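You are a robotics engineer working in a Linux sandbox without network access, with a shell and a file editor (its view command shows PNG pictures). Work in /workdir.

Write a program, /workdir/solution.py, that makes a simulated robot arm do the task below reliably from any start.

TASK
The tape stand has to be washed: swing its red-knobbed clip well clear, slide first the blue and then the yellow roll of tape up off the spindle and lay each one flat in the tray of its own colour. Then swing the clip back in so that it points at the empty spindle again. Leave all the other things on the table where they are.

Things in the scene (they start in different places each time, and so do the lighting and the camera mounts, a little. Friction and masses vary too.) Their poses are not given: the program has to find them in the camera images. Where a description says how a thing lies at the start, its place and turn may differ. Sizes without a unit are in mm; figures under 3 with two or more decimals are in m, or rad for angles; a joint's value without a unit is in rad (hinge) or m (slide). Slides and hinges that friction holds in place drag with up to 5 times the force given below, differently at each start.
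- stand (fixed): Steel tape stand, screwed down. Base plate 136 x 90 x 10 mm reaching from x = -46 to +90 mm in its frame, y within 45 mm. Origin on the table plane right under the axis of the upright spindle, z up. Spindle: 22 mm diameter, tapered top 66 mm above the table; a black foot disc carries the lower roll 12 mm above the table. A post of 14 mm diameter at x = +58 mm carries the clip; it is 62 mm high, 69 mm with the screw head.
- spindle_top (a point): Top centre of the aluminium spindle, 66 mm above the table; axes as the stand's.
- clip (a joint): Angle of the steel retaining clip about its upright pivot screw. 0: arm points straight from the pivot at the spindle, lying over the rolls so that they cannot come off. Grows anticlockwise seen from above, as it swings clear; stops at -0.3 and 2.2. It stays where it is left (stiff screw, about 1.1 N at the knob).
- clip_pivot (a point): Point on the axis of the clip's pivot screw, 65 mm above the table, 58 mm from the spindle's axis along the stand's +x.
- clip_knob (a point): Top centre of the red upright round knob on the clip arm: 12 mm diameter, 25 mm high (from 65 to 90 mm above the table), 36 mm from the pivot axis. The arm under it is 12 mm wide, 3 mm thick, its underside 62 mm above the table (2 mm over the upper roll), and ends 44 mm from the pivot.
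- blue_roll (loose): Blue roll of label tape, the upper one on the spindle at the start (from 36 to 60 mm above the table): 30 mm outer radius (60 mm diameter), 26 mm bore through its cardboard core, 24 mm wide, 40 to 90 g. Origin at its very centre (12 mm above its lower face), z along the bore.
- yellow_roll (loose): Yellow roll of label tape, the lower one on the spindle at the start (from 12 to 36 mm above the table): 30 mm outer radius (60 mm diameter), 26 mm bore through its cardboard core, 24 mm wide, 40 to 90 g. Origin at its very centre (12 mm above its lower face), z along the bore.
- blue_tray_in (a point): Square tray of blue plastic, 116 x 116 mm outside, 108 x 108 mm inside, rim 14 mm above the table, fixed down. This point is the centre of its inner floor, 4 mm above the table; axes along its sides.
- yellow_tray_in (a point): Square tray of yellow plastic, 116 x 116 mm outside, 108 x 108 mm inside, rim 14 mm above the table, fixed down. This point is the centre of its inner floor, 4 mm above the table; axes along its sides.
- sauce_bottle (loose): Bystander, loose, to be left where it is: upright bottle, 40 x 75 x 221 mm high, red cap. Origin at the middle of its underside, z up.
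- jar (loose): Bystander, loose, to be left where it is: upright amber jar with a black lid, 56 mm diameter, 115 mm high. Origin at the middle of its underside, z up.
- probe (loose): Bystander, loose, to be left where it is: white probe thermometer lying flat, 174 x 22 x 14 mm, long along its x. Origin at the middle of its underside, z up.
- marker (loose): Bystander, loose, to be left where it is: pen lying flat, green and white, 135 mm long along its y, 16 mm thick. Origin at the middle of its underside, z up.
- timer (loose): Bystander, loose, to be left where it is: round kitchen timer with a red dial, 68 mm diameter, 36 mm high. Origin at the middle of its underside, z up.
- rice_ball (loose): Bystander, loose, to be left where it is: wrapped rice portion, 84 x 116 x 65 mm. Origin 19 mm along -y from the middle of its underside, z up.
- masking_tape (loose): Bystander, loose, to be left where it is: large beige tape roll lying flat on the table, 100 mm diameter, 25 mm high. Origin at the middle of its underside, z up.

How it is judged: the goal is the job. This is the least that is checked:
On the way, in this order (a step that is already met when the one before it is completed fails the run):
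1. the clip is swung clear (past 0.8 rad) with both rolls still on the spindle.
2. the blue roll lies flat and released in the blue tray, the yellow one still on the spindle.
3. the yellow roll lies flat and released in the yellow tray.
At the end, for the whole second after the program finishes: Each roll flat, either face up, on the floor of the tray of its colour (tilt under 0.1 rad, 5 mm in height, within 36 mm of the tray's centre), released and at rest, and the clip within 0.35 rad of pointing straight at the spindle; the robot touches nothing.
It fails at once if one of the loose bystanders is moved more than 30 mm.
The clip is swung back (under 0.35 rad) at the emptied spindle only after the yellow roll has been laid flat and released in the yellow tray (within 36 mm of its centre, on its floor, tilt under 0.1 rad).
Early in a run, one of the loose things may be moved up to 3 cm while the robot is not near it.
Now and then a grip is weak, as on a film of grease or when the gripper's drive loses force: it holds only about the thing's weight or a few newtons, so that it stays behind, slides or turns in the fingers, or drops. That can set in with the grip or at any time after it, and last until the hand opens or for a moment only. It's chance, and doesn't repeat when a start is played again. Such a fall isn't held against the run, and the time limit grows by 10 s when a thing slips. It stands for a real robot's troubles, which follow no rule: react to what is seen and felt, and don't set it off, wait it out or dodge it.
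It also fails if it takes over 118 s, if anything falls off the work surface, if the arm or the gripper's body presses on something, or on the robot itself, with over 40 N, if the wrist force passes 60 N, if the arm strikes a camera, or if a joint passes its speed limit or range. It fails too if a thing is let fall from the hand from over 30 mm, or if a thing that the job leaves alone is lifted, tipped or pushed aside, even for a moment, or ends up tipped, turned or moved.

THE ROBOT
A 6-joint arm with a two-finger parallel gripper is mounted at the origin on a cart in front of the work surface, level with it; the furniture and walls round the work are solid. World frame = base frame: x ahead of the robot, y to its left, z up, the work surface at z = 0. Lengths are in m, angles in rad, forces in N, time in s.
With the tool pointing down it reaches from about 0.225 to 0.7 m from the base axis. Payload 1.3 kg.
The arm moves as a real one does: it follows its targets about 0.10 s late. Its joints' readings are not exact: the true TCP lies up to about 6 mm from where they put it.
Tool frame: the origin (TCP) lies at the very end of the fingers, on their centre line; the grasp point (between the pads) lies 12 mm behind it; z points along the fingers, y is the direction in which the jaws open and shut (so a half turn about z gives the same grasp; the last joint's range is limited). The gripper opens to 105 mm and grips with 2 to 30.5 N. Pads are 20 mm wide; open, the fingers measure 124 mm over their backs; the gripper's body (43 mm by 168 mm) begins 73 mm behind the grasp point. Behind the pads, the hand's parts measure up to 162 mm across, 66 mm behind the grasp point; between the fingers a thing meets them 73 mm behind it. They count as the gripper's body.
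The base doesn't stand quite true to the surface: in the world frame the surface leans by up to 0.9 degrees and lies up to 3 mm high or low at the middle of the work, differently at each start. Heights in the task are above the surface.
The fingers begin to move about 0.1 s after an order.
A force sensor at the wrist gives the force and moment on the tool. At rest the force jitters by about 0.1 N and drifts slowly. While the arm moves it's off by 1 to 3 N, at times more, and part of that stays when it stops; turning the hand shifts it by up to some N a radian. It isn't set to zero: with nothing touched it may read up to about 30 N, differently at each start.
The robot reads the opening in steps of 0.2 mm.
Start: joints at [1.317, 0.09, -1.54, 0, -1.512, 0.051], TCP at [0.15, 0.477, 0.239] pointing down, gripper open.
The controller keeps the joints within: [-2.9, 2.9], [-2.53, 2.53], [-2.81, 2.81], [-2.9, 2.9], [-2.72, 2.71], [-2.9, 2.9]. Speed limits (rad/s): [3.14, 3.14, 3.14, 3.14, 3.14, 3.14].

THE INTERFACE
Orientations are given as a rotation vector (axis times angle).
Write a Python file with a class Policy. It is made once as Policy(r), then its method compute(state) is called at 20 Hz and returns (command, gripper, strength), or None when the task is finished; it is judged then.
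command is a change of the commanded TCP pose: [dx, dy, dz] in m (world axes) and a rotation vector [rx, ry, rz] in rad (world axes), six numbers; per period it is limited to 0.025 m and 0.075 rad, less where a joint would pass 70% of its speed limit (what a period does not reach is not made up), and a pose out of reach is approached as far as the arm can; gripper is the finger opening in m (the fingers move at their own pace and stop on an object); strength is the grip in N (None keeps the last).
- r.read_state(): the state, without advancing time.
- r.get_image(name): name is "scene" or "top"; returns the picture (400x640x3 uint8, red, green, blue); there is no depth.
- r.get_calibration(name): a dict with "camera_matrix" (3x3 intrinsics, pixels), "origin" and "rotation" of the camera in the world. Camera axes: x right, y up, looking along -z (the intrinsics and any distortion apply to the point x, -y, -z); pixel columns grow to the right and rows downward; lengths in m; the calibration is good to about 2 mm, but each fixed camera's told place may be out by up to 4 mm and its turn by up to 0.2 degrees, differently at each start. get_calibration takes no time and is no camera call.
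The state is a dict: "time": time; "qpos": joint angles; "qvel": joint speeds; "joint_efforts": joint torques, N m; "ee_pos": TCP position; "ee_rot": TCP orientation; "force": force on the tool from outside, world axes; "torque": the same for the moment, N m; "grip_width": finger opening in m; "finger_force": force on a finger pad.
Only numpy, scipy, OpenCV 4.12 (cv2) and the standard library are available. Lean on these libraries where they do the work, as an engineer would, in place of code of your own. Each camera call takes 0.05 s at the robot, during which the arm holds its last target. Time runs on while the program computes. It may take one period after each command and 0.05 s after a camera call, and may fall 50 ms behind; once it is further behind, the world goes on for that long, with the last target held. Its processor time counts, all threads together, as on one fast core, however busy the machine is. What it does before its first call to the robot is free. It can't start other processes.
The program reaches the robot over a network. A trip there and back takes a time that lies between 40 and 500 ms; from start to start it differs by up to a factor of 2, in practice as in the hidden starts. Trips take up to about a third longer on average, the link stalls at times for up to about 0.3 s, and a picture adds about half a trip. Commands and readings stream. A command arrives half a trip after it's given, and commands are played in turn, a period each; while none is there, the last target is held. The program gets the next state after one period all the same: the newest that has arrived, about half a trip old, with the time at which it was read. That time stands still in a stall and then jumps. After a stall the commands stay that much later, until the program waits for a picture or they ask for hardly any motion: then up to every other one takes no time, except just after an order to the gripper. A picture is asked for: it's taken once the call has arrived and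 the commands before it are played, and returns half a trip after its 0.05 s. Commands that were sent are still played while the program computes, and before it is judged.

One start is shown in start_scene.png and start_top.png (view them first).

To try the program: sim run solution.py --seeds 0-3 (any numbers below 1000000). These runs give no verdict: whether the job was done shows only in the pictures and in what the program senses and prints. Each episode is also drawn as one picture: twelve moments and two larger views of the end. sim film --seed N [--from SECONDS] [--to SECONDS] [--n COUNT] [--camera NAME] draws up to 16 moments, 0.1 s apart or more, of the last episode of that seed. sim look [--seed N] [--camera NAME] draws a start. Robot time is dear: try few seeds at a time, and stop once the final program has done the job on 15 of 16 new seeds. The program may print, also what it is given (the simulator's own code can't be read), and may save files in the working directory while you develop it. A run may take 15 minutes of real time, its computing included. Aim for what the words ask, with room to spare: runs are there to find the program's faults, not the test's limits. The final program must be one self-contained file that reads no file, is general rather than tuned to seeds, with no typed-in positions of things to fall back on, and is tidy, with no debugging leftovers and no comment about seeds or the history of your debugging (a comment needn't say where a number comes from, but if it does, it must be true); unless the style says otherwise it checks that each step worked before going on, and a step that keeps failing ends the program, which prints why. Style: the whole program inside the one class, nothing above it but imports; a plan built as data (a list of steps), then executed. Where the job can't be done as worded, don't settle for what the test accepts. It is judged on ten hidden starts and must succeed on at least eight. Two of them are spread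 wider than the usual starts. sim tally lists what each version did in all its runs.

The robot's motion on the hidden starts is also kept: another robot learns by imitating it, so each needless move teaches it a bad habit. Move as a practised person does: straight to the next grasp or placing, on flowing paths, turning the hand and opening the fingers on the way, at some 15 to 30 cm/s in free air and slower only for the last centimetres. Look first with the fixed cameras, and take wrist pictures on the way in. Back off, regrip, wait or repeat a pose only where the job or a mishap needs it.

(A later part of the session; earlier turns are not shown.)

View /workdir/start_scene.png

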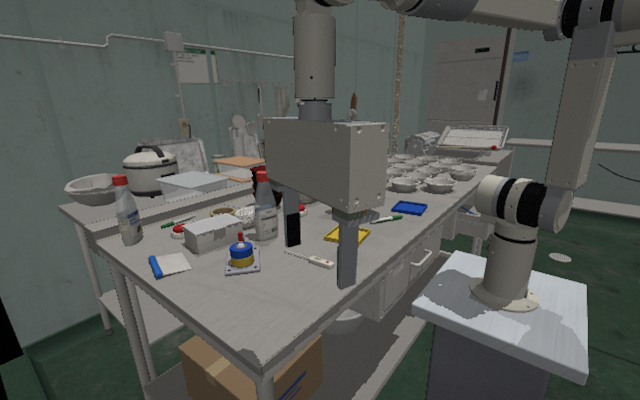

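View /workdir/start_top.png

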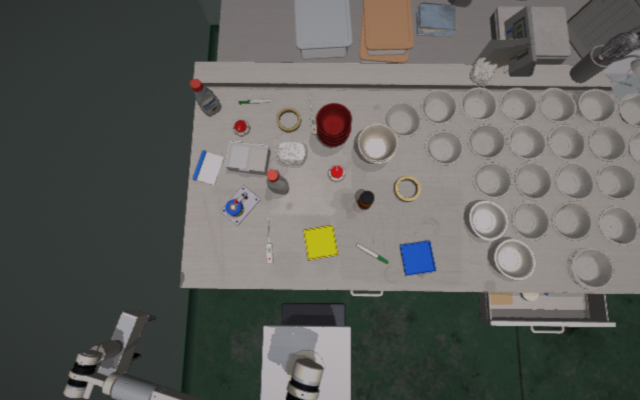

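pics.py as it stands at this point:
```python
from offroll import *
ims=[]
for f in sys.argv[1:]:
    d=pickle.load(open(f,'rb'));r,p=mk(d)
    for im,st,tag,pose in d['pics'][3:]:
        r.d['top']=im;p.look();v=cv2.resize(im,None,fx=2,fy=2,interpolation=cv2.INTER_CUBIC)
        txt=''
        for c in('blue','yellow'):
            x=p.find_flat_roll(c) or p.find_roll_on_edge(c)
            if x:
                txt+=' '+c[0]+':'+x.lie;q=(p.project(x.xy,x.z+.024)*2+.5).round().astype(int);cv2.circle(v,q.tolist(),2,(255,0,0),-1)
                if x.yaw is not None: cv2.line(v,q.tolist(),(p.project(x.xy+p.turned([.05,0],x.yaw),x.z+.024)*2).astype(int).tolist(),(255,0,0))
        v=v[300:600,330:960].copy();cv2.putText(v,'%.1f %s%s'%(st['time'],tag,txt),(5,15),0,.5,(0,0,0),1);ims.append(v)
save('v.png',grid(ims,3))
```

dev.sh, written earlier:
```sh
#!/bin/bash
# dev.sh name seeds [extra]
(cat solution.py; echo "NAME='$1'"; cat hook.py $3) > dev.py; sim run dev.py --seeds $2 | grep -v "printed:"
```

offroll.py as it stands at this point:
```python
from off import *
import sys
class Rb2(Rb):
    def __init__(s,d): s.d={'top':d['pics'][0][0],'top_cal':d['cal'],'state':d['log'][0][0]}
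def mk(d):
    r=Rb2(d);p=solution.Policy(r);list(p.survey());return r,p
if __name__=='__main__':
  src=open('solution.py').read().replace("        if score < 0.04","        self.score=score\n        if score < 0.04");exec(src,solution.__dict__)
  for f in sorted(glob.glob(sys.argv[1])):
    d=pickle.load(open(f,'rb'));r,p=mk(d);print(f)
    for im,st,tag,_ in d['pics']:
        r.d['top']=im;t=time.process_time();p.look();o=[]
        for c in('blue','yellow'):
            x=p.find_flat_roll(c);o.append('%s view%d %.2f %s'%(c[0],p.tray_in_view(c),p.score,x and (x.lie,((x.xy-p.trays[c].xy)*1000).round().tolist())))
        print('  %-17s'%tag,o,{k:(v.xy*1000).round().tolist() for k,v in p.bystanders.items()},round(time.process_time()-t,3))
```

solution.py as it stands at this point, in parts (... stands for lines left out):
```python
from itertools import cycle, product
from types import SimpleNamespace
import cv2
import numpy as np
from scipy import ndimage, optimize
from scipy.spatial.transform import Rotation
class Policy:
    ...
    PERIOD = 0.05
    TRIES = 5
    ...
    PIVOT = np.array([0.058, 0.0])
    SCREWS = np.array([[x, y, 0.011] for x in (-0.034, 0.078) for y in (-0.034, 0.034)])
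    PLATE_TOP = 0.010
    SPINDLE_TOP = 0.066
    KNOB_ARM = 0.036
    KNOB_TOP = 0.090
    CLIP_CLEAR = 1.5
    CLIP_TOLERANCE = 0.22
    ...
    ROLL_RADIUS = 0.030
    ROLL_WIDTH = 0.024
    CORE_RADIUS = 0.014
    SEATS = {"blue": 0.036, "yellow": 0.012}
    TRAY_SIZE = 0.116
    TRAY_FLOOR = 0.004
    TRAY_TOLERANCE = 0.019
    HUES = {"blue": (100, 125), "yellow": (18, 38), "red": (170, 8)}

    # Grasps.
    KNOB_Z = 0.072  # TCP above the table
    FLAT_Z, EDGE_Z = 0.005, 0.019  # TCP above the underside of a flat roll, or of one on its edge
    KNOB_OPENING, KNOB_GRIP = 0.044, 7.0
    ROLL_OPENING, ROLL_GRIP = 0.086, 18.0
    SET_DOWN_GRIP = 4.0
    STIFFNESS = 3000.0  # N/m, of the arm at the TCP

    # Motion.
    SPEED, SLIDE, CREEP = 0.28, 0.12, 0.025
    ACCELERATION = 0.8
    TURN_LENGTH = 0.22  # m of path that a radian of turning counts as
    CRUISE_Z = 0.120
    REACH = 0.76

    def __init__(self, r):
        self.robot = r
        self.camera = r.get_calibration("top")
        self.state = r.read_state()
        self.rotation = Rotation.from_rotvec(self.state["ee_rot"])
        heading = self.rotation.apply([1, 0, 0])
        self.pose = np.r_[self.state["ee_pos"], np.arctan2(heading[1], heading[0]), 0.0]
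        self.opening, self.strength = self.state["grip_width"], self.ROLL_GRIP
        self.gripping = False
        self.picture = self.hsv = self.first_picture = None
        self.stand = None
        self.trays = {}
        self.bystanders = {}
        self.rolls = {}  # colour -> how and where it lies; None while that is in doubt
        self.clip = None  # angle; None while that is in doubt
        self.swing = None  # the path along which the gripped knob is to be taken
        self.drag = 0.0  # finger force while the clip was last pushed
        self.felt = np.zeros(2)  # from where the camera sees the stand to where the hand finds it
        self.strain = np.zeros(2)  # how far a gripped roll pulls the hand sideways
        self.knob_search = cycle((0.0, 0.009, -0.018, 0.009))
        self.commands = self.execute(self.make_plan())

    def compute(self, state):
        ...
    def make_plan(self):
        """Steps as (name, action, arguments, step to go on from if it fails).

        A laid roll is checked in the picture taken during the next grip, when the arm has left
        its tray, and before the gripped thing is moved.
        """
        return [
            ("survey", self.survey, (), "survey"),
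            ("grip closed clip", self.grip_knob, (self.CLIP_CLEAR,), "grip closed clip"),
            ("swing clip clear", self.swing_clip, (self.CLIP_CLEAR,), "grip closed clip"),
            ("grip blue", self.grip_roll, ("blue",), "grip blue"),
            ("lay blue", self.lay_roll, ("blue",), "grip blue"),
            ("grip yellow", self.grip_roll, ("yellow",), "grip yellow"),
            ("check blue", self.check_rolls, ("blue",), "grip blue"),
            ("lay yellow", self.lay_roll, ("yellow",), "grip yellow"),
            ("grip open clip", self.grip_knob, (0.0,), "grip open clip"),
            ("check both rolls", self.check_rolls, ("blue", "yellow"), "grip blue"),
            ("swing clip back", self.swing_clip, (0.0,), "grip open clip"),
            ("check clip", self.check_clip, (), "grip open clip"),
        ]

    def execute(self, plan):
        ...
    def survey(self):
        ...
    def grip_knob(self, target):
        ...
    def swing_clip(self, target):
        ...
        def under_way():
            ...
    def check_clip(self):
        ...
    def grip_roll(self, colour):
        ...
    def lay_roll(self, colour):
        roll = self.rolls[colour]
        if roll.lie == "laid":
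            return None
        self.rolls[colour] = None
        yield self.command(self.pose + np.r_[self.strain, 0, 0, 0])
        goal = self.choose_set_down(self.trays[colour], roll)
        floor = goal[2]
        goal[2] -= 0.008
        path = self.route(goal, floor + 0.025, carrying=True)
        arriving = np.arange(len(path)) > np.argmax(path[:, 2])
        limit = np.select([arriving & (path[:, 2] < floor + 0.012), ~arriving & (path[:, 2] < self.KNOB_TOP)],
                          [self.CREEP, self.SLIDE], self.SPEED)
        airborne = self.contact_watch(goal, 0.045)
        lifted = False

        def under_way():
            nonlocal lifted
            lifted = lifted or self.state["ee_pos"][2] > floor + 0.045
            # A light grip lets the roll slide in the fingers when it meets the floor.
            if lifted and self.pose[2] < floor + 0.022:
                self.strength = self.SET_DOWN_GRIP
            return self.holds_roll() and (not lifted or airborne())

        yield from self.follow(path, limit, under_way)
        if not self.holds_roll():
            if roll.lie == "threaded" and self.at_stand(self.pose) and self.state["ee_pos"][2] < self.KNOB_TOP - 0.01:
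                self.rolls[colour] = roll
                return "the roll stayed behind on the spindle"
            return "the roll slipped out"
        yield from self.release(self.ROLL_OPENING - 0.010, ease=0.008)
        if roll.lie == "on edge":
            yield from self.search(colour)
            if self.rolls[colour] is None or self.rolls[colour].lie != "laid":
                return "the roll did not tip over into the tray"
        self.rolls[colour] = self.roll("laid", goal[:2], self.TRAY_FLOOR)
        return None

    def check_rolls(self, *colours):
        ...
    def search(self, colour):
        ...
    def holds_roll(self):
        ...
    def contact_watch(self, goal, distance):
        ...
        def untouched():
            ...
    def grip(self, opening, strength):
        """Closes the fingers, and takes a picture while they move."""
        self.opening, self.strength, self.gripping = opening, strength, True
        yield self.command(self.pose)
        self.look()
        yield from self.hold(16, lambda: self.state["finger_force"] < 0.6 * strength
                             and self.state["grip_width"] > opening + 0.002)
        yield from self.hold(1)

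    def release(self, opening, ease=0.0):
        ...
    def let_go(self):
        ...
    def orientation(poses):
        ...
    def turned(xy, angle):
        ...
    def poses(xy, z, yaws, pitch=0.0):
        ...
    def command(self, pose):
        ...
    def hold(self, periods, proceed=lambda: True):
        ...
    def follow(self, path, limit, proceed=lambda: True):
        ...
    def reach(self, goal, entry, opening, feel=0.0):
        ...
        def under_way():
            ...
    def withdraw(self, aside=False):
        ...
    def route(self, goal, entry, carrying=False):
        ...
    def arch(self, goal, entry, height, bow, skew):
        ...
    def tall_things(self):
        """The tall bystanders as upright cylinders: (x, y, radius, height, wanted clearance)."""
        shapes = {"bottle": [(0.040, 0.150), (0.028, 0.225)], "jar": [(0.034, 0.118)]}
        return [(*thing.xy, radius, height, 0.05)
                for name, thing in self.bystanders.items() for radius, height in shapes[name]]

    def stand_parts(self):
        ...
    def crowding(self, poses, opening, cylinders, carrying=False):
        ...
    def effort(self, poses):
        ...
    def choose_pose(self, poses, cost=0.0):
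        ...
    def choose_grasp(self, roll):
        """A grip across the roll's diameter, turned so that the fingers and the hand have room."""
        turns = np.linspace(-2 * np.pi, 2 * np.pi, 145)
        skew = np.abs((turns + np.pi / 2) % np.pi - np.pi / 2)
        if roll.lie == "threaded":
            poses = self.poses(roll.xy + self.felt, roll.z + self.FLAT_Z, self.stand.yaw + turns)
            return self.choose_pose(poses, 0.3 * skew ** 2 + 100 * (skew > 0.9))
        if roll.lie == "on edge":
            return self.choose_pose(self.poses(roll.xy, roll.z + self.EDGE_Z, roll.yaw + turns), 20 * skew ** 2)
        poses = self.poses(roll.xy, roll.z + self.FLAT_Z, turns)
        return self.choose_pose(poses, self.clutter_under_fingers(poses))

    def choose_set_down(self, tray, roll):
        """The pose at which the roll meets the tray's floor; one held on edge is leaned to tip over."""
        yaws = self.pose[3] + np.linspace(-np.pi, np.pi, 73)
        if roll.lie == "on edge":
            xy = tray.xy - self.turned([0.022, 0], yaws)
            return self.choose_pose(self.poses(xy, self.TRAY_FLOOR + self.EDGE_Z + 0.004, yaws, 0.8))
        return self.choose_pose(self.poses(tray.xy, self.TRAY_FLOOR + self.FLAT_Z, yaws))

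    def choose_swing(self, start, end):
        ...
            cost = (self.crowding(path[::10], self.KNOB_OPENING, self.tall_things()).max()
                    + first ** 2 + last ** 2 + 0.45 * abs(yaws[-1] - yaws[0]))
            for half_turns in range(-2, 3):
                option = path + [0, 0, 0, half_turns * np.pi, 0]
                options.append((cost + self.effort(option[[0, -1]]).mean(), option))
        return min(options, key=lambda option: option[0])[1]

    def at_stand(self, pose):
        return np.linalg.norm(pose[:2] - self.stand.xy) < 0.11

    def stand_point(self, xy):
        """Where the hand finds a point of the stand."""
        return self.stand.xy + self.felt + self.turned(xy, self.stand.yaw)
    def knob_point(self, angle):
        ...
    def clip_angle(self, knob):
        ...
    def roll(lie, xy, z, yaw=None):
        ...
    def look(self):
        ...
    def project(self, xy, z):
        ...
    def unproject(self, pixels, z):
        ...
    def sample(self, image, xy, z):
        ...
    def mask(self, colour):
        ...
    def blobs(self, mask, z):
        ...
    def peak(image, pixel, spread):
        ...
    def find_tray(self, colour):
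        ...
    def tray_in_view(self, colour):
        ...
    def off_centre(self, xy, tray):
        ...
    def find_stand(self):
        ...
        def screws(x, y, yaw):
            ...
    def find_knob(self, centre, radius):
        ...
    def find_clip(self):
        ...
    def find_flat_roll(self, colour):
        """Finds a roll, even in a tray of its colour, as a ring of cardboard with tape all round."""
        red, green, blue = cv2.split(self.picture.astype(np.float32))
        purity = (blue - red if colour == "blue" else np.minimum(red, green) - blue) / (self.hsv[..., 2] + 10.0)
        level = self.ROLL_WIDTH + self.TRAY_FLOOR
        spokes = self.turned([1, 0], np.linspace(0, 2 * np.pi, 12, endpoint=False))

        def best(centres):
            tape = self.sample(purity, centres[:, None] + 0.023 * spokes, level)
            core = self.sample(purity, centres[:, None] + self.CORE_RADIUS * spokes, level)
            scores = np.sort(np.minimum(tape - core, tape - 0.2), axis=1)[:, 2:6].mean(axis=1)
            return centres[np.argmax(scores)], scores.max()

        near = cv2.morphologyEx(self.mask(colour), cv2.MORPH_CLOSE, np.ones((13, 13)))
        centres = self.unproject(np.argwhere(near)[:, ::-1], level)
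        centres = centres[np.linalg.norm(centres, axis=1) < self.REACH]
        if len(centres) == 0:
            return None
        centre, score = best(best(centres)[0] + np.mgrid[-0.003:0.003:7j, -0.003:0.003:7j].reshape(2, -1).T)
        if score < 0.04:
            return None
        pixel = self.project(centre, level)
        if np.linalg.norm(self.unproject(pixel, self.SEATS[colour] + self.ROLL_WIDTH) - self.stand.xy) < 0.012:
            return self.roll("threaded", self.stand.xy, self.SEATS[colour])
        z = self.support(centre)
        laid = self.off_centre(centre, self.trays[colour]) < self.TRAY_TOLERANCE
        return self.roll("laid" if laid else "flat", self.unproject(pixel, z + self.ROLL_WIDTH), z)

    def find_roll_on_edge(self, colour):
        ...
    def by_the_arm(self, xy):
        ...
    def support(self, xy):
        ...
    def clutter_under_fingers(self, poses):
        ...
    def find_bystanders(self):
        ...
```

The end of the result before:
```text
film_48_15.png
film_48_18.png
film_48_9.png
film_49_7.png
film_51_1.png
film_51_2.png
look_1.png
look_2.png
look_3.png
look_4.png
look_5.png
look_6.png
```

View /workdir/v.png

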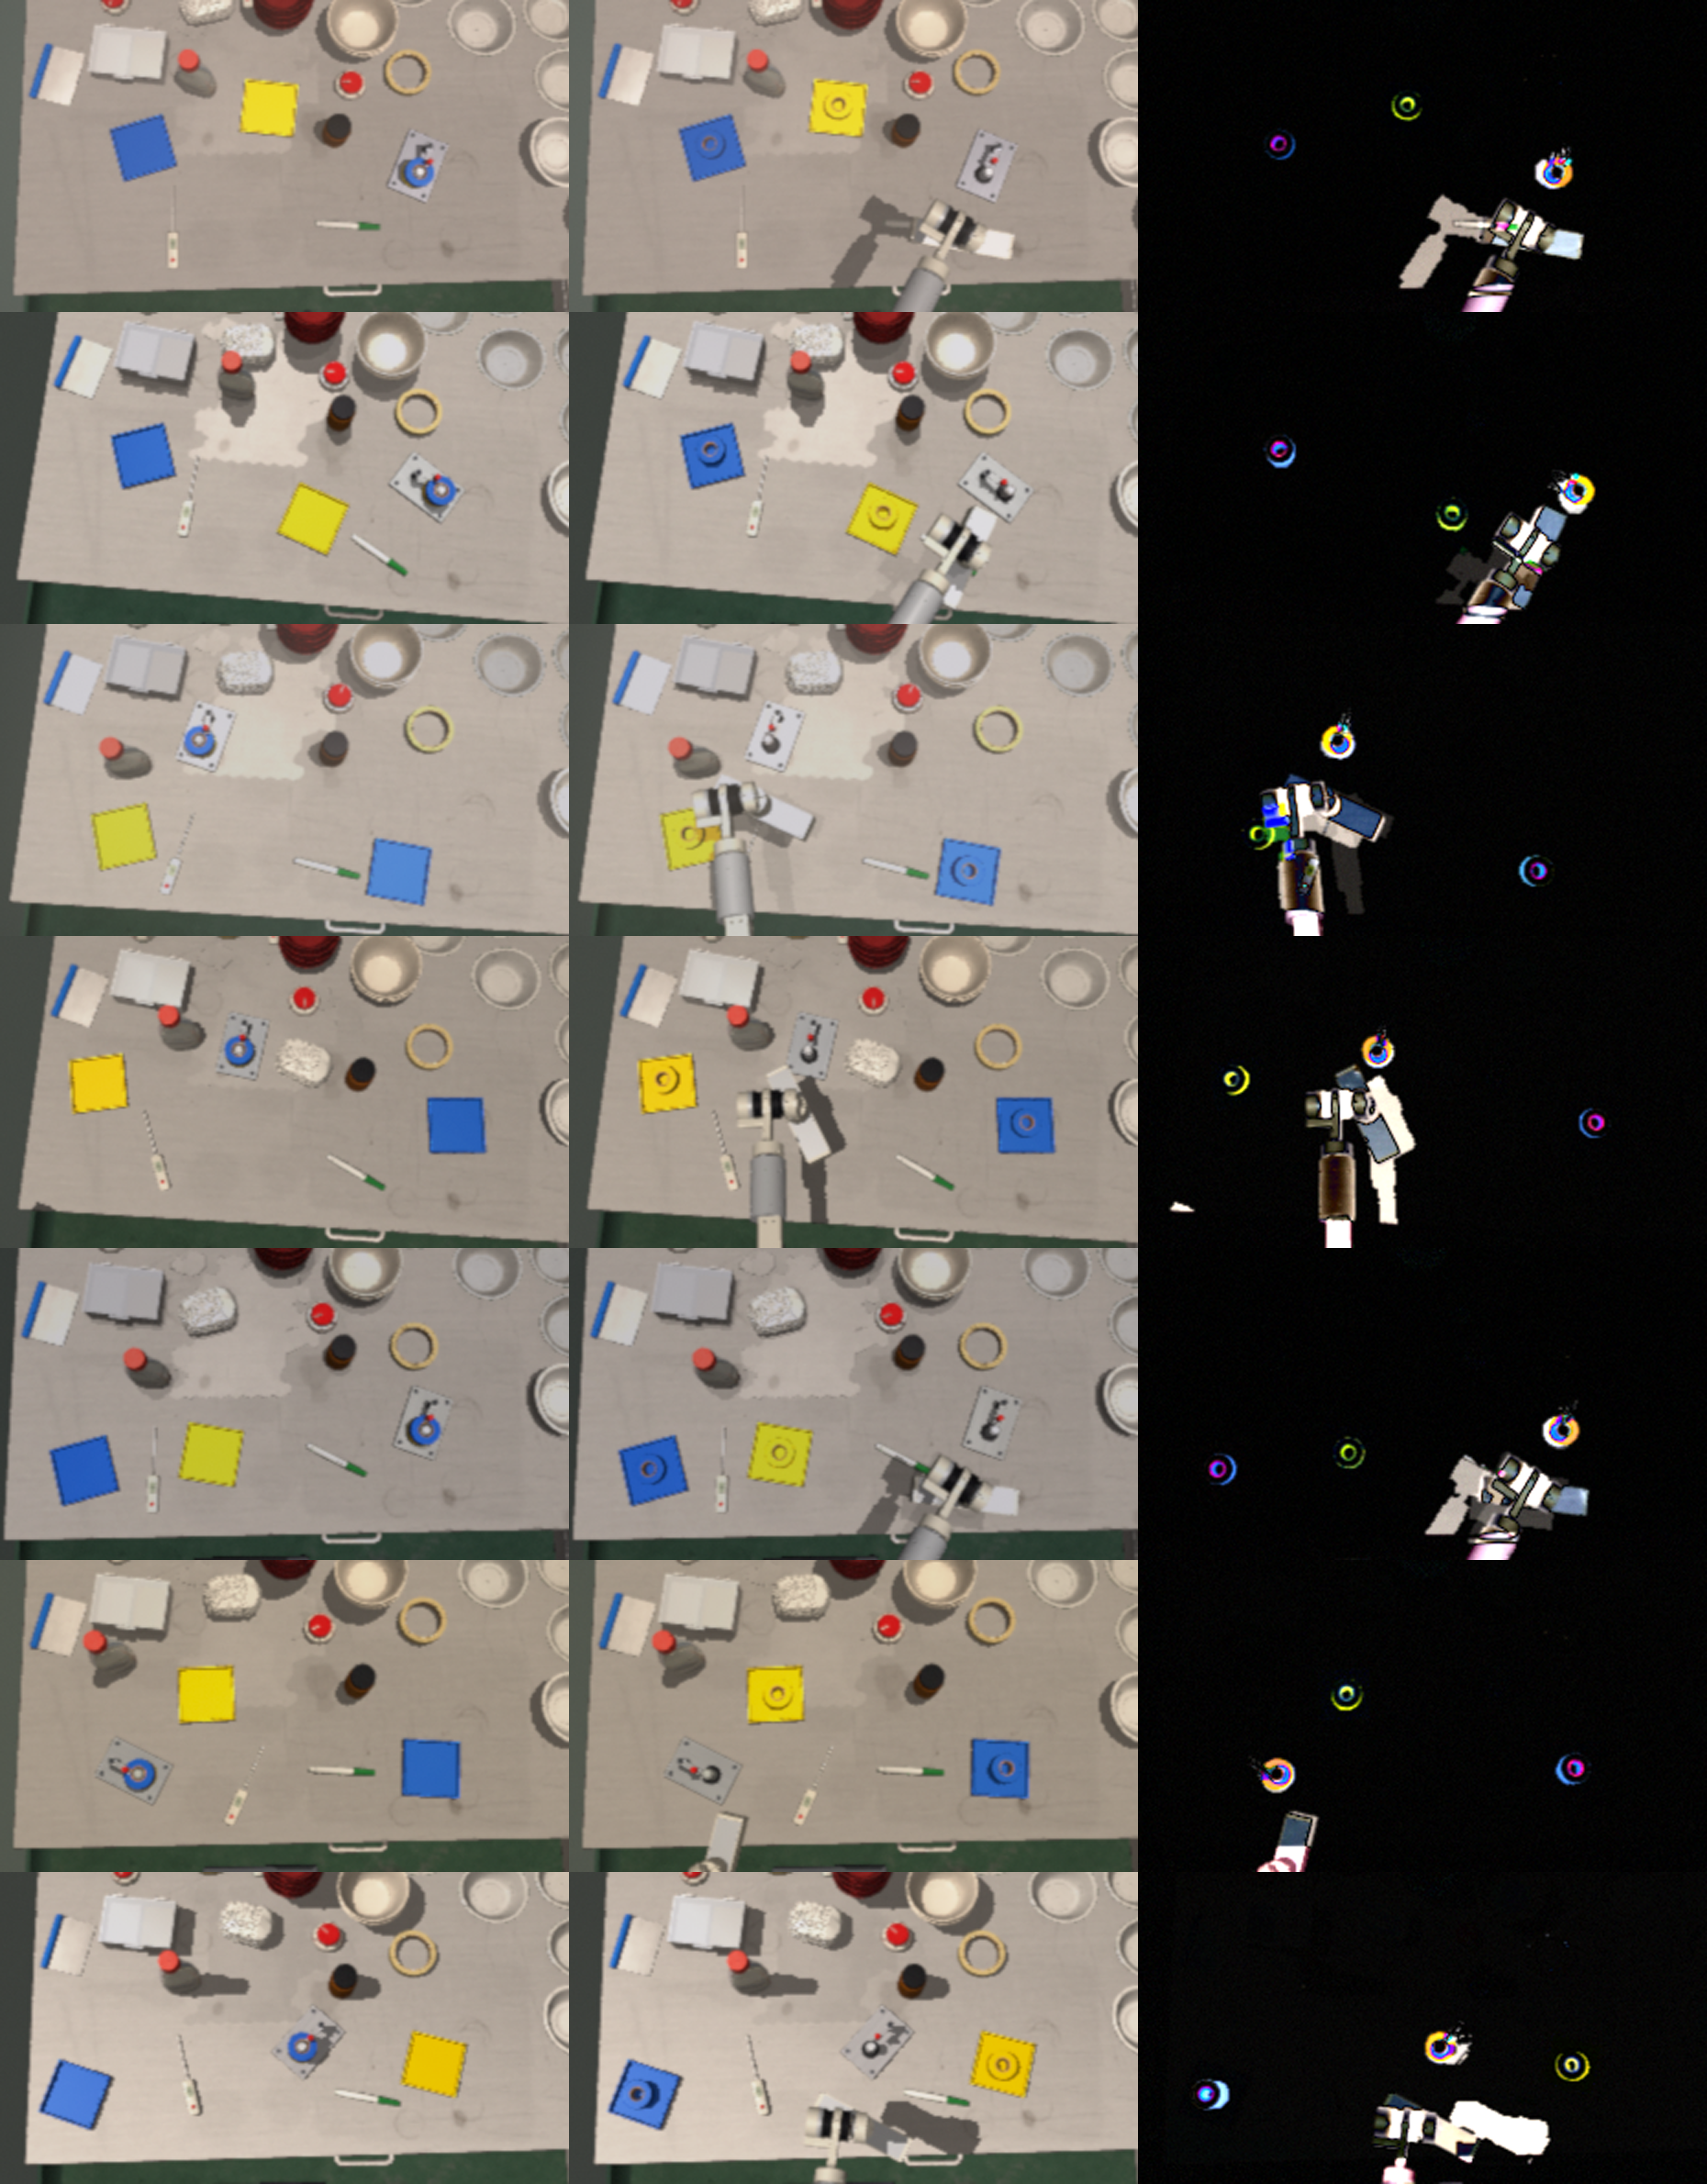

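```bash
cd /workdir; cat > bias.py <<'E'
from offroll import *
A=[];y=[];seen=set()
for f in sorted(sum([glob.glob(g) for g in sys.argv[1:]],[]))[::-1]:
    d=pickle.load(open(f,'rb'));k=f.split('_')[1][:4]
    if k in seen: continue
    seen.add(k);r,p=mk(d);r.d['top']=d['pics'][-1][0];p.look()
    for c in('blue','yellow'):
        x=p.find_flat_roll(c);L=[l for l in d['log'] if l[3]=='lay '+c and l[1][2]<.02 and np.linalg.norm(l[1][:2]-p.trays[c].xy)<.01]
        if x is None or not L: continue
        j=p.turned([0,1],L[-1][1][3]);o=(x.xy-L[-1][0]['ee_pos'][:2])*1000;A.append(j);y.append(o@j);print(f,c,p.trays[c].xy,j,o,round(o@j,1))
A=np.array(A);b,res,_,_=np.linalg.lstsq(A,y,rcond=None);s=np.sqrt(res/len(y));print(b,s,s*np.sqrt(np.diag(np.linalg.inv(A.T@A))))
E
python3 bias.py 'logs/[bcef]_*' 'logs/g_*'
```

```text
logs/g_50356.pkl blue [0.424 0.38 ] [0.376 0.927] [-0.302  8.503] 7.8
logs/g_50356.pkl yellow [ 0.465 -0.372] [0.531 0.847] [-4.415  3.217] 0.4
logs/g_41993.pkl blue [ 0.423 -0.369] [-0.992  0.124] [-1.76  -8.964] 0.6
logs/g_41993.pkl yellow [0.585 0.092] [-0.956  0.294] [-0.233 -5.432] -1.4
logs/f_48345.pkl blue [0.417 0.322] [0.087 0.996] [0.523 3.034] 3.1
logs/f_48345.pkl yellow [0.445 0.065] [0.174 0.985] [1.449 1.03 ] 1.3
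logs/e_63070.pkl blue [ 0.507 -0.418] [-0.994 -0.113] [2.579 0.082] -2.6
logs/e_63070.pkl yellow [0.551 0.344] [-0.853 -0.522] [5.265 4.247] -6.7
logs/e_62075.pkl blue [ 0.383 -0.301] [0.434 0.901] [-1.005  1.109] 0.6
logs/e_62075.pkl yellow [0.422 0.263] [0.434 0.901] [2.56  7.257] 7.6
logs/e_53217.pkl blue [0.563 0.248] [-0.973  0.233] [10.651  2.299] -9.8
logs/e_53217.pkl yellow [ 0.459 -0.121] [-0.917  0.398] [ 9.973 -1.872] -9.9
logs/e_50486.pkl blue [0.58  0.216] [0.084 0.996] [4.365 2.455] 2.8
logs/e_50486.pkl yellow [ 0.658 -0.054] [-0.426  0.905] [ 3.584 -1.299] -2.7
logs/c_51652.pkl blue [ 0.576 -0.009] [-0.906 -0.423] [3.511 2.749] -4.3
logs/c_51652.pkl yellow [0.589 0.356] [-0.5    0.866] [ 2.154 -0.411] -1.4
logs/b_52532.pkl blue [ 0.619 -0.336] [-0.914  0.405] [ 3.176 -3.613] -4.4
logs/b_52532.pkl yellow [0.435 0.045] [-0.83   0.558] [ 5.171 -2.996] -6.0
logs/b_51758.pkl blue [0.43  0.232] [-0.989 -0.147] [0.382 0.116] -0.4
logs/b_51758.pkl yellow [ 0.486 -0.286] [-0.989 -0.147] [-2.343 -1.277] 2.5
logs/b_50074.pkl blue [ 0.587 -0.031] [-0.147  0.989] [ 1.388 -1.742] -1.9
logs/b_50074.pkl yellow [0.492 0.238] [0.027 1.   ] [4.161 0.929] 1.0
logs/b_47770.pkl blue [0.536 0.317] [0.535 0.845] [4.265 4.94 ] 6.5
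logs/b_47770.pkl yellow [0.476 0.073] [0.736 0.677] [5.566 5.013] 7.5
[4.67  1.268] [3.446] [1.008 0.994]
```

```bash
cd /workdir; sed -e 's/A.append(j)/A.append([*j,j@x.xy\/np.linalg.norm(x.xy),j@(x.xy-[.35,-.06])\/.3])/; s/;print(f,c.*//; /^A=np.array/d' bias.py > bias2.py; cat >> bias2.py <<'E'
A0=np.array(A)
for cols in([0,1],[2],[3],[0,3]):
    A=A0[:,cols];b,res,_,_=np.linalg.lstsq(A,y,rcond=None);s=np.sqrt(res/len(y));print(cols,b,s,s*np.sqrt(np.diag(np.linalg.inv(A.T@A))))
E
python3 bias2.py 'logs/[bcef]_*' 'logs/g_*'
```

```text
[0, 1] [4.67  1.268] [3.446] [1.008 0.994]
[2] [5.414] [2.905] [0.811]
[3] [4.185] [3.455] [0.846]
[0, 3] [2.996 2.81 ] [2.971] [1.03  0.868]
```

```bash
cd /workdir; python3 - <<'E'
s=open('solution.py').read()
def rep(a,b):
    global s
    assert s.count(a)==1,a
    s=s.replace(a,b)
rep("""    STIFFNESS = 3000.0  # N/m, of the arm at the TCP
""","""    STIFFNESS = 3000.0  # N/m, of the arm at the TCP
    OVERREACH = 0.004  # about how much further from the base the hand lands than the camera says
""")
rep("""        self.rolls = {colour: self.roll("threaded\"""","""        self.felt = self.aim(self.stand.xy) - self.stand.xy
        self.rolls = {colour: self.roll("threaded\"""")
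rep("""    def at_stand(self, pose):""",'''    def aim(self, xy):
        """Where to send the hand for it to land on a place seen by the camera."""
        return xy * (1 - self.OVERREACH / np.linalg.norm(xy))

    def at_stand(self, pose):''')
rep("return [(*thing.xy, radius,","return [(*self.aim(thing.xy), radius,")
rep("""            return self.choose_pose(self.poses(roll.xy, roll.z + self.EDGE_Z, roll.yaw + turns), 20 * skew ** 2)
        poses = self.poses(roll.xy, roll.z""","""            poses = self.poses(self.aim(roll.xy), roll.z + self.EDGE_Z, roll.yaw + turns)
            return self.choose_pose(poses, 20 * skew ** 2)
        poses = self.poses(self.aim(roll.xy), roll.z""")
rep("xy = tray.xy - self.turned","xy = self.aim(tray.xy) - self.turned")
rep("self.poses(tray.xy, self.TRAY_FLOOR","self.poses(self.aim(tray.xy), self.TRAY_FLOOR")
rep("""        yield from self.hold(16, lambda: self.state["finger_force"] < 0.6 * strength
                             and self.state["grip_width"] > opening + 0.002)
        yield from self.hold(1)
""","""        for _ in range(24):
            before = self.state
            yield self.command(self.pose)
            width = self.state["grip_width"]
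            still = self.state["time"] > before["time"] + 0.02 and abs(width - before["grip_width"]) < 0.0008
            if still and (self.state["finger_force"] > 0 or width < opening + 0.002):
                return
""")
rep("""(), "grip open clip"),
        ]""","""(), "grip open clip"),
            ("last look at rolls", self.check_rolls, ("blue", "yellow"), "grip blue"),
        ]""")
rep("cycle((0.0, 0.009, -0.018, 0.009))","cycle((-0.008, 0.016, -0.008))  # shifts along the pads after a miss")
rep("""        self.rolls[colour] = self.roll("laid", goal[:2], self.TRAY_FLOOR)""","""        self.rolls[colour] = self.roll("laid", self.trays[colour].xy, self.TRAY_FLOOR)""")
open('solution.py','w').write(s)
E
cat > stress.py <<'E'
from offroll import *
src=open('solution.py').read().replace("        if score < 0.04","        self.score=score\n        if score < 0.04");exec(src,solution.__dict__)
T={'dim':lambda x:x*.6,'bright':lambda x:x*1.3,'haze':lambda x:x*.8+30,'warm':lambda x:x*[1.1,1,.85],'cool':lambda x:x*[.88,1,1.12]}
ap=lambda f,im:np.clip(f(im.astype(float)),0,255).astype('u1')
for n,f in T.items():
    o=[]
    for i,d in enumerate(load()):
        p=solution.Policy(Rb(d));list(p.survey());q=solution.Policy(Rb(dict(d,top=ap(f,d['top']))));list(q.survey())
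        if q.stand is None or q.clip is None: o.append((i,'none',[k for k,v in q.trays.items() if v is None]));continue
        e=np.linalg.norm(p.stand.xy-q.stand.xy)
        if e>.002 or abs(p.stand.yaw-q.stand.yaw)>.04 or abs(p.clip-q.clip)>.08:o.append((i,'stand',round(e,4)))
        for k in p.bystanders:
            if k not in q.bystanders or np.linalg.norm(p.bystanders[k].xy-q.bystanders[k].xy)>.015:o.append((i,k))
    sc=[]
    for g in glob.glob('logs/[bef]_*'):
        d=pickle.load(open(g,'rb'));r,p=mk(d);r.d['top']=ap(f,d['pics'][-2][0]);p.look()
        for c in('blue','yellow'):
            if p.tray_in_view(c): x=p.find_flat_roll(c);sc.append(p.score if x and x.lie=='laid' else -1)
    print(n,o,len(sc),np.sort(sc)[:4])
E
python3 stress.py
cat > t_edge.py <<'E'
class Policy(Policy):
    # stands each roll on edge in its own tray once
    did=()
    def choose_grasp(s,roll):
        g=super().choose_grasp(roll)
        if roll.lie=='threaded':
            g=g.copy();g[4]=.45*np.sign(np.cos(g[3]-s.stand.yaw))*-1;g[:2]-=s.turned([.006*np.sin(g[4]),0],g[3]);g[2]+=.002;s.pitch=g[4]
        return g
    def choose_set_down(s,tray,roll):
        if roll.lie=='threaded':
            return s.choose_pose(s.poses(tray.xy,.03,s.pose[3]+np.linspace(-np.pi,np.pi,73),-np.sign(s.pitch)*1.0))
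        return super().choose_set_down(tray,roll)
    def arch(s,goal,entry,height,*a):
        return super().arch(goal,entry,height+.02,*a)
E
./dev.sh h 1 t_edge.py
```

```text
dim [(6, 'none', []), (13, 'jar')] 18 [0.116 0.127 0.147 0.15 ]
bright [(0, 'jar'), (15, 'jar')] 18 [0.098 0.116 0.132 0.132]
haze [(0, 'jar')] 18 [0.108 0.114 0.132 0.133]
warm [] 18 [0.112 0.132 0.133 0.142]
cool [(5, 'jar'), (15, 'jar')] 18 [-1.     0.053  0.053  0.091]
seed 1: ran (80.09 s)
  peaks (forces smoothed over 0.04 s; joint_speed as a share of its limit): {'wrist_N': 14.94, 'joint_speed': 0.5}
    15.8 s, check blue: the blue roll is not lying flat in its tray
    32.3 s, lay yellow: the roll stayed behind on the spindle
    41.1 s, check both rolls: the yellow roll is not lying flat in its tray
    52.5 s, check both rolls: the yellow roll is not lying flat in its tray
    63.9 s, check both rolls: the yellow roll is not lying flat in its tray
    Done.
    id 41993 felt [-2.5 -2.2] clip -0.1411822896716604
seed 1 drawn, picture: /workdir/pics/film_52_1.png
1 run
```

```bash
cd /workdir; python3 pics.py logs/h_41993.pkl; python3 - <<'E'
from offroll import *
d=pickle.load(open('logs/h_41993.pkl','rb'));ims=[]
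for im,st,tag,_ in d['pics'][3:]:
    c='blue' if st['time']<30 else 'yellow'
    z=zoom(im,proj(d['cal'],np.r_[d['trays'][c].xy,.01]),27,6);cv2.putText(z,'%.1f'%st['time'],(5,15),0,.5,(0,0,0));ims.append(z)
save('w.png',grid(ims,6))
E
```

View /workdir/v.png

View /workdir/w.png

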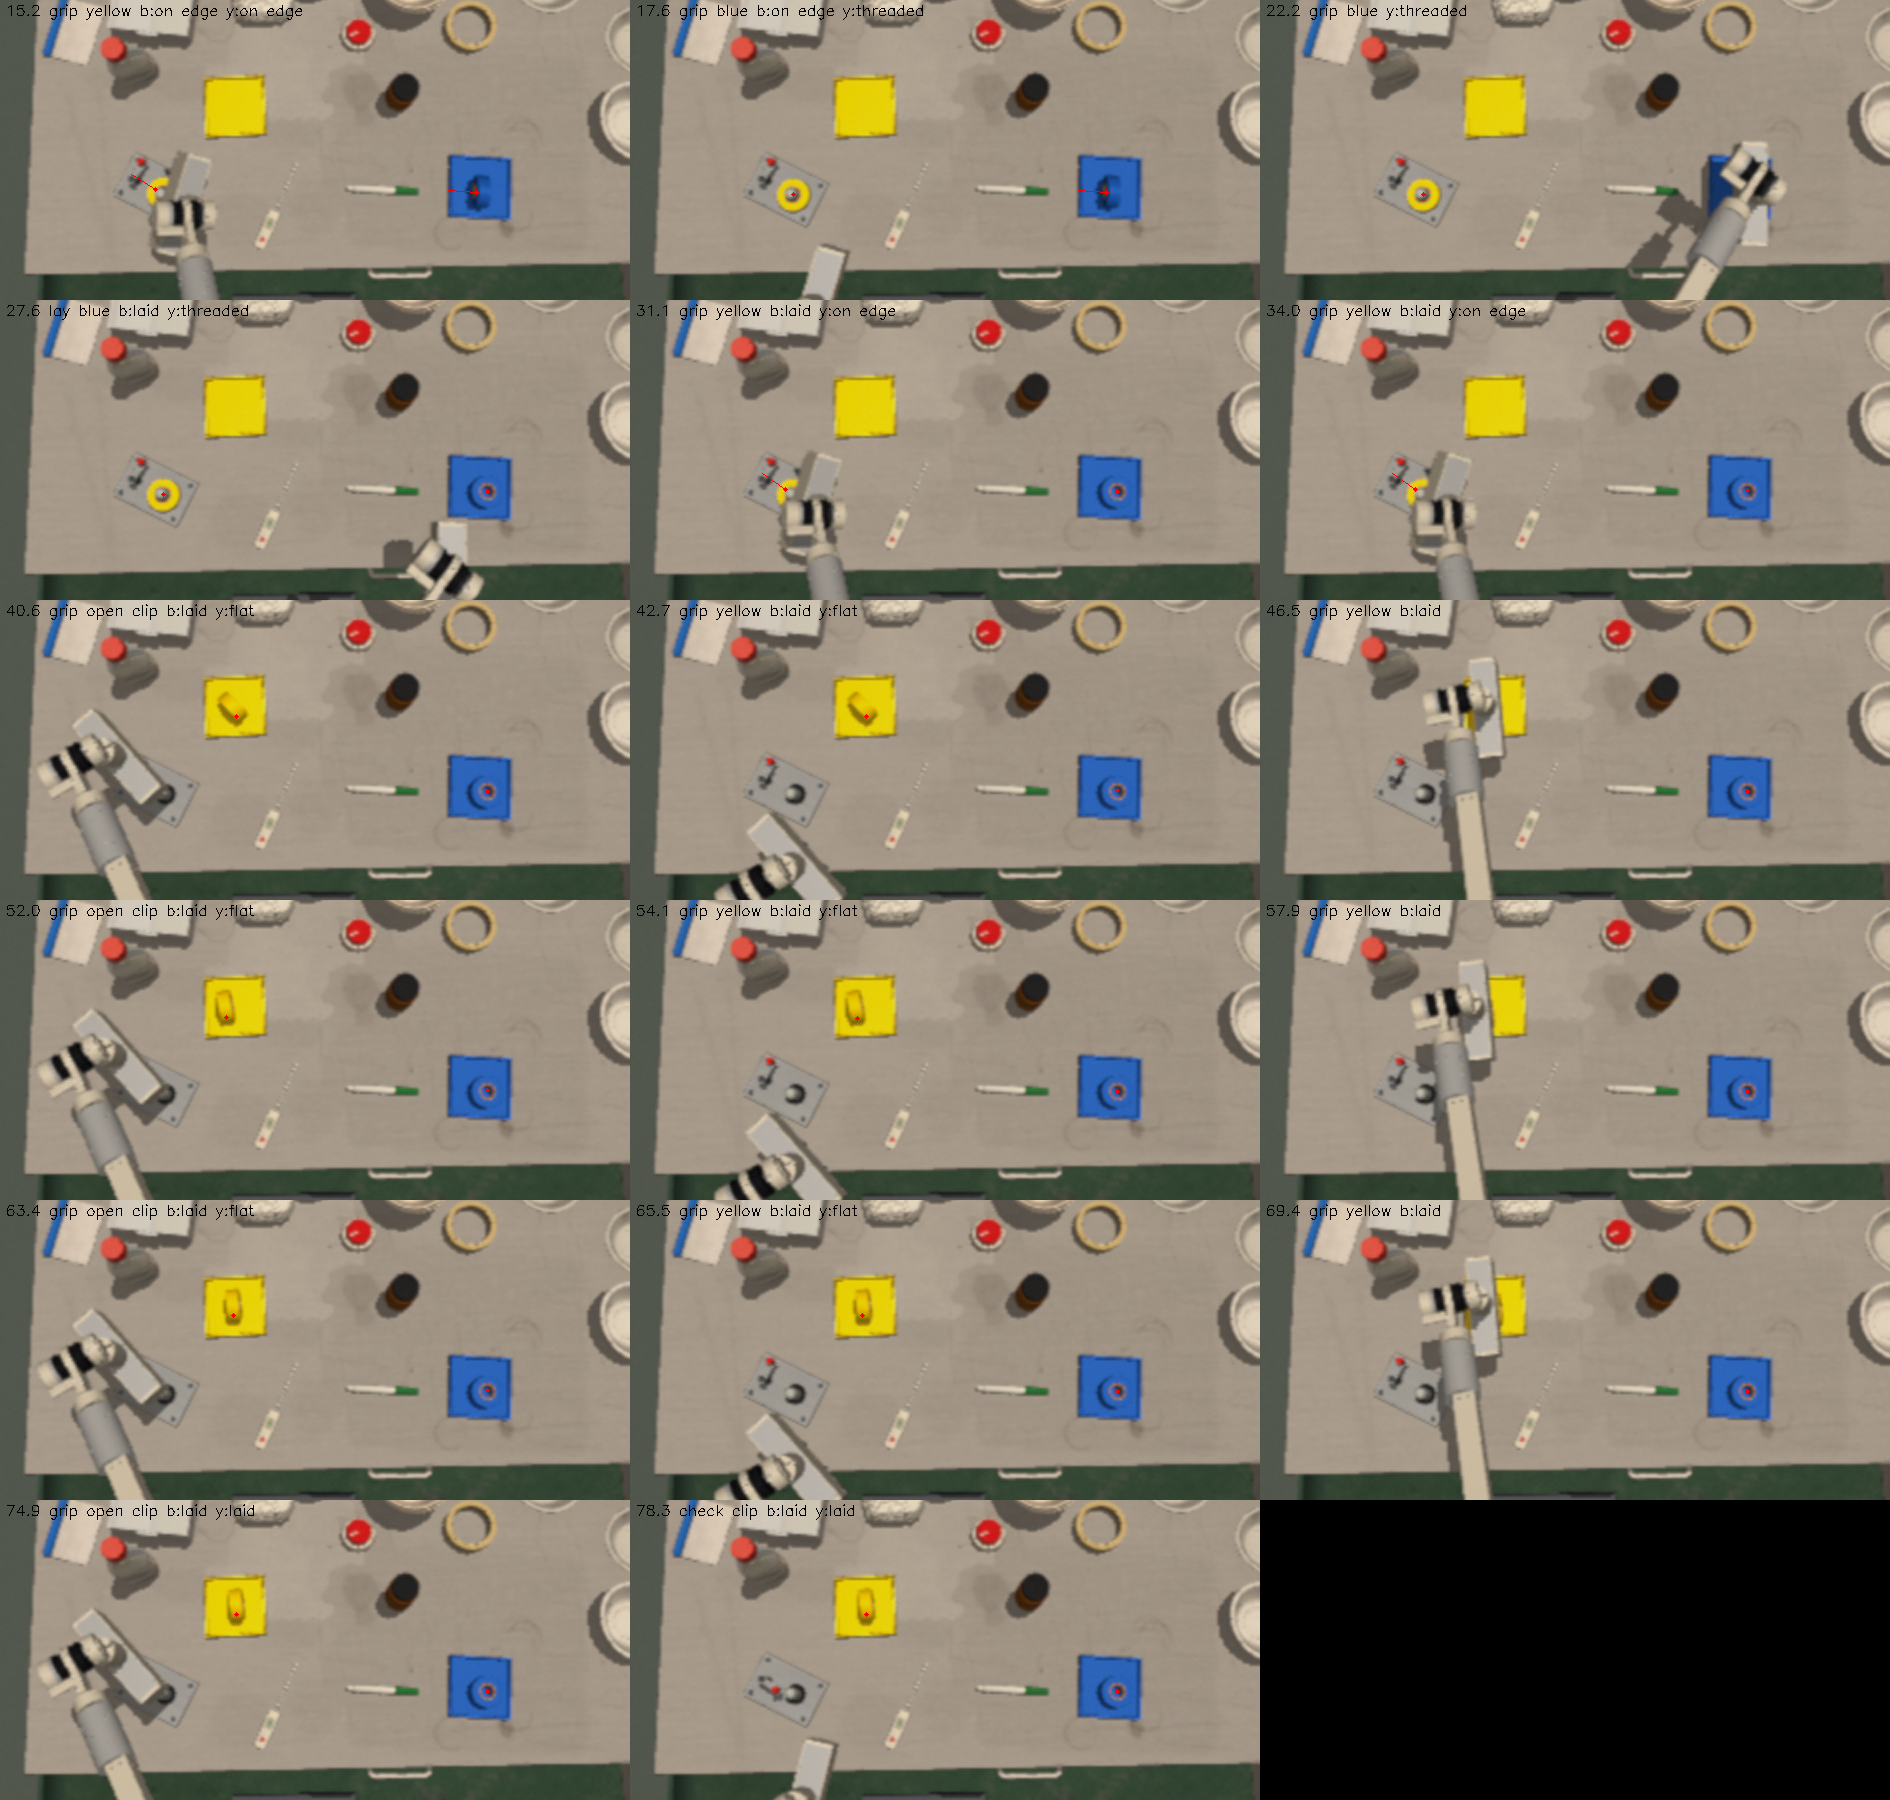

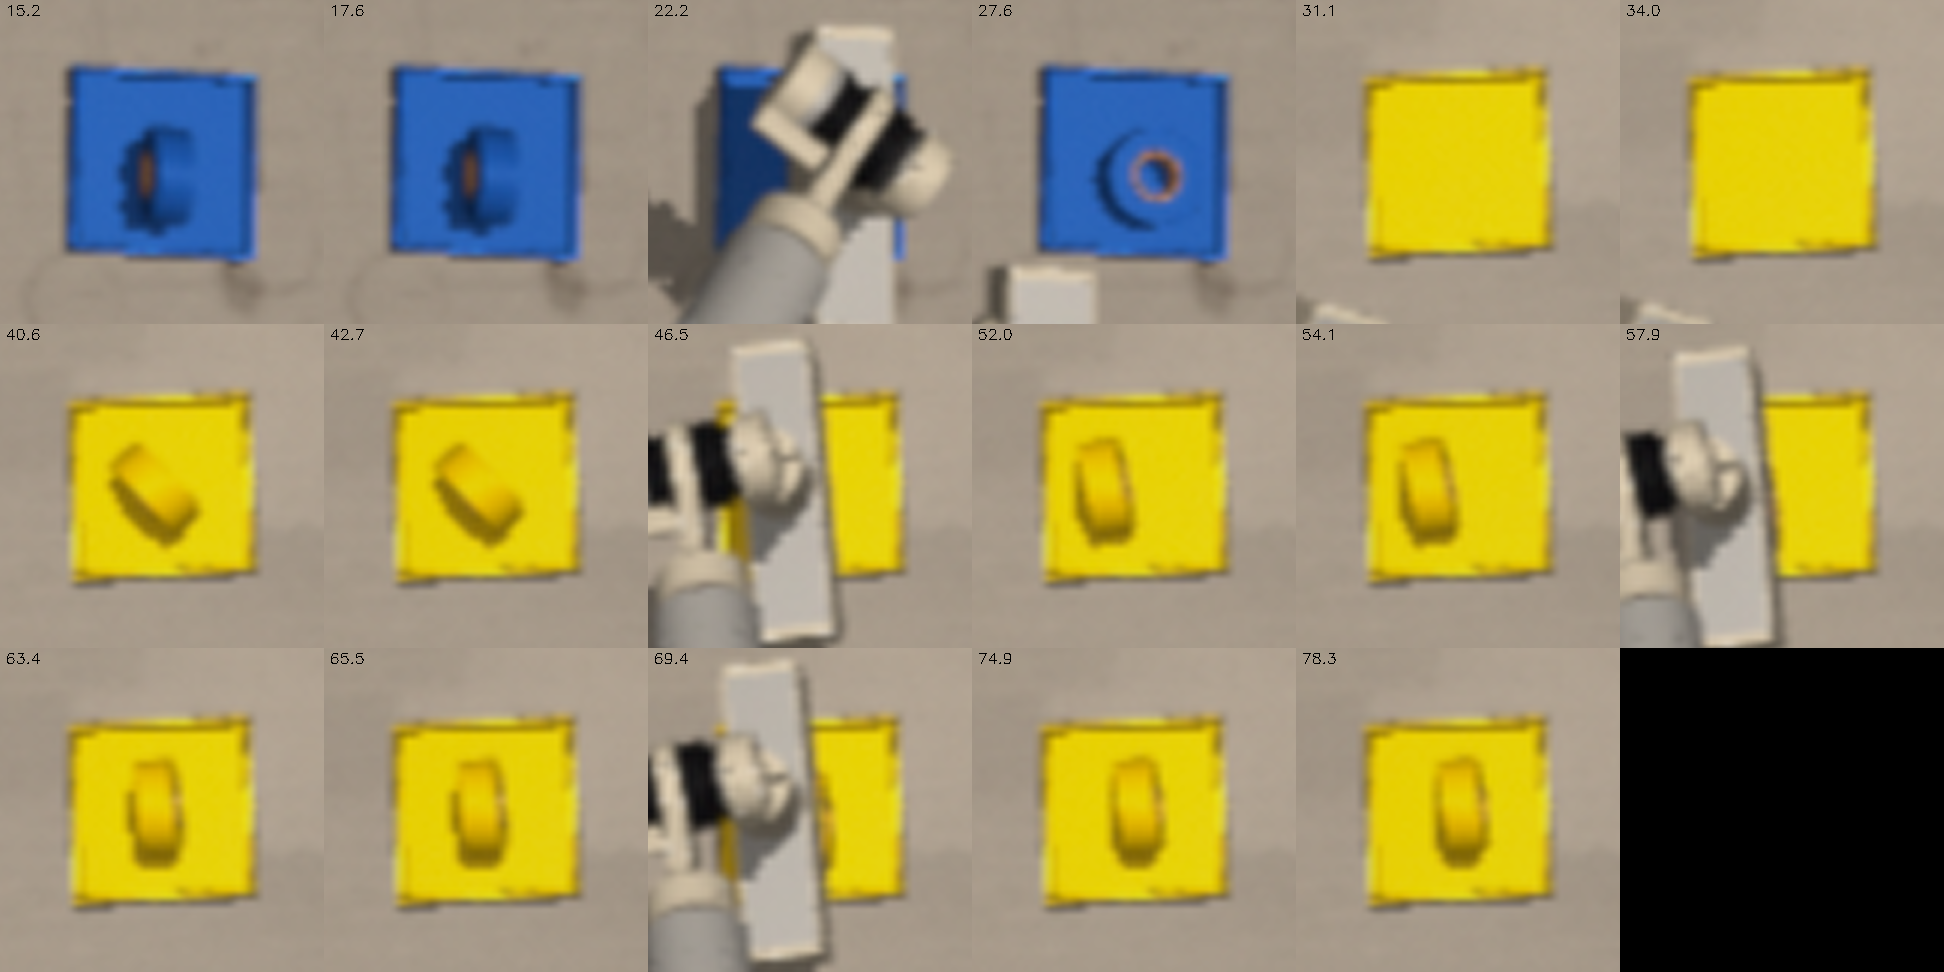

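```bash
cd /workdir; cat > ring.py <<'E'
from offroll import *
T={'id':lambda x:x,'dim':lambda x:x*.7,'bright':lambda x:x*1.25,'haze':lambda x:x*.8+30,'warm':lambda x:x*[1.08,1,.9],'cool':lambda x:x*[.92,1,1.08]}
ap=lambda f,im:np.clip(f(im.astype(float)),0,255).astype('u1')
def feats(p,c):
    r,g,b=cv2.split(p.picture.astype('f4'));V=p.hsv[...,2].astype('f4');h=np.percentile(p.picture[::4,::4].min(2),.2)
    if c=='blue': return {'old':(b-r)/(V+10),'hz':(b-r)/(V-h+10),'rb':(b-r)/(V-h+3),'ch':-r/150}
    return {'old':(np.minimum(r,g)-b)/(V+10),'hz':(np.minimum(r,g)-b)/(V-h+10),'rb':((r+g)/2-b)/((r+g)/2-h+3),'ch':-b/150}
res={}
for g in glob.glob('logs/[abefgh]_*'):
  d=pickle.load(open(g,'rb'));r,p=mk(d)
  items=[(d['pics'][0][0],'blue',0),(d['pics'][0][0],'yellow',0),(d['pics'][-2][0],'blue',1)]
  if 'h_' in g: items+=[(x[0],'yellow',0) for x in d['pics'] if round(x[1]['time']) in(41,52,63,75)]+[(d['pics'][4][0],'blue',0)]
  else: items+=[(d['pics'][-2][0],'yellow',1)]
  for im,c,lab in items:
    for n,f in T.items():
      r.d['top']=ap(f,im);p.look();t=p.trays[c]
      C=t.xy+p.turned(np.mgrid[-.03:.03:41j,-.03:.03:41j],t.yaw).reshape(-1,2);sp=p.turned([1,0],np.linspace(0,2*np.pi,12,endpoint=False))
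      for k,F in feats(p,c).items():
        D=np.sort(p.sample(F,C[:,None]+.023*sp,.028)-p.sample(F,C[:,None]+.014*sp,.028),1)
        for a,b in((2,6),(0,4),(1,3)): res.setdefault((c,k,a,b,lab),[]).append(D[:,a:b].mean(1).max())
for k in res:
    if k[-1]: print(k[:4],np.sort(res[k])[:4],np.sort(res[k[:4]+(0,)])[-3:])
E
python3 ring.py
```

```text
('blue', 'old', 2, 6) [0.257 0.26  0.278 0.279] [0.02  0.022 0.039]
('blue', 'old', 0, 4) [0.203 0.207 0.218 0.22 ] [0.006 0.008 0.024]
('blue', 'old', 1, 3) [0.207 0.211 0.218 0.219] [0.007 0.009 0.027]
('blue', 'hz', 2, 6) [0.28  0.295 0.31  0.321] [0.021 0.022 0.025]
('blue', 'hz', 0, 4) [0.223 0.235 0.236 0.24 ] [0.008 0.008 0.011]
('blue', 'hz', 1, 3) [0.226 0.238 0.238 0.24 ] [0.009 0.01  0.012]
('blue', 'rb', 2, 6) [0.285 0.3   0.317 0.328] [0.026 0.027 0.03 ]
('blue', 'rb', 0, 4) [0.228 0.238 0.239 0.243] [0.008 0.008 0.01 ]
('blue', 'rb', 1, 3) [0.23  0.241 0.242 0.246] [0.01  0.01  0.013]
('blue', 'ch', 2, 6) [0.119 0.121 0.134 0.138] [0.037 0.04  0.045]
('blue', 'ch', 0, 4) [0.077 0.087 0.094 0.101] [0.007 0.008 0.009]
('blue', 'ch', 1, 3) [0.077 0.091 0.091 0.103] [0.008 0.009 0.013]
('yellow', 'old', 2, 6) [0.036 0.059 0.075 0.104] [0.097 0.099 0.127]
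('yellow', 'old', 0, 4) [0.011 0.034 0.054 0.075] [0.044 0.048 0.066]
('yellow', 'old', 1, 3) [0.013 0.04  0.054 0.078] [0.05  0.053 0.083]
('yellow', 'hz', 2, 6) [0.03  0.058 0.071 0.116] [0.097 0.098 0.128]
('yellow', 'hz', 0, 4) [0.009 0.032 0.05  0.074] [0.045 0.048 0.067]
('yellow', 'hz', 1, 3) [0.006 0.037 0.049 0.076] [0.051 0.052 0.083]
('yellow', 'rb', 2, 6) [0.022 0.023 0.033 0.035] [0.008 0.008 0.009]
('yellow', 'rb', 0, 4) [0.005 0.013 0.019 0.025] [0.004 0.004 0.004]
('yellow', 'rb', 1, 3) [0.012 0.017 0.02  0.027] [0.005 0.005 0.005]
('yellow', 'ch', 2, 6) [0.015 0.018 0.02  0.023] [0.013 0.013 0.014]
('yellow', 'ch', 0, 4) [0.002 0.002 0.002 0.003] [0.006 0.006 0.007]
('yellow', 'ch', 1, 3) [0.002 0.003 0.003 0.003] [0.007 0.007 0.008]
/workdir/ring.py:6: RuntimeWarning: divide by zero encountered in divide
  if c=='blue': return {'old':(b-r)/(V+10),'hz':(b-r)/(V-h+10),'rb':(b-r)/(V-h+3),'ch':-r/150}
/workdir/ring.py:6: RuntimeWarning: invalid value encountered in divide
  if c=='blue': return {'old':(b-r)/(V+10),'hz':(b-r)/(V-h+10),'rb':(b-r)/(V-h+3),'ch':-r/150}
/workdir/ring.py:7: RuntimeWarning: divide by zero encountered in divide
  return {'old':(np.minimum(r,g)-b)/(V+10),'hz':(np.minimum(r,g)-b)/(V-h+10),'rb':((r+g)/2-b)/((r+g)/2-h+3),'ch':-b/150}
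/workdir/ring.py:7: RuntimeWarning: invalid value encountered in divide
  return {'old':(np.minimum(r,g)-b)/(V+10),'hz':(np.minimum(r,g)-b)/(V-h+10),'rb':((r+g)/2-b)/((r+g)/2-h+3),'ch':-b/150}
```

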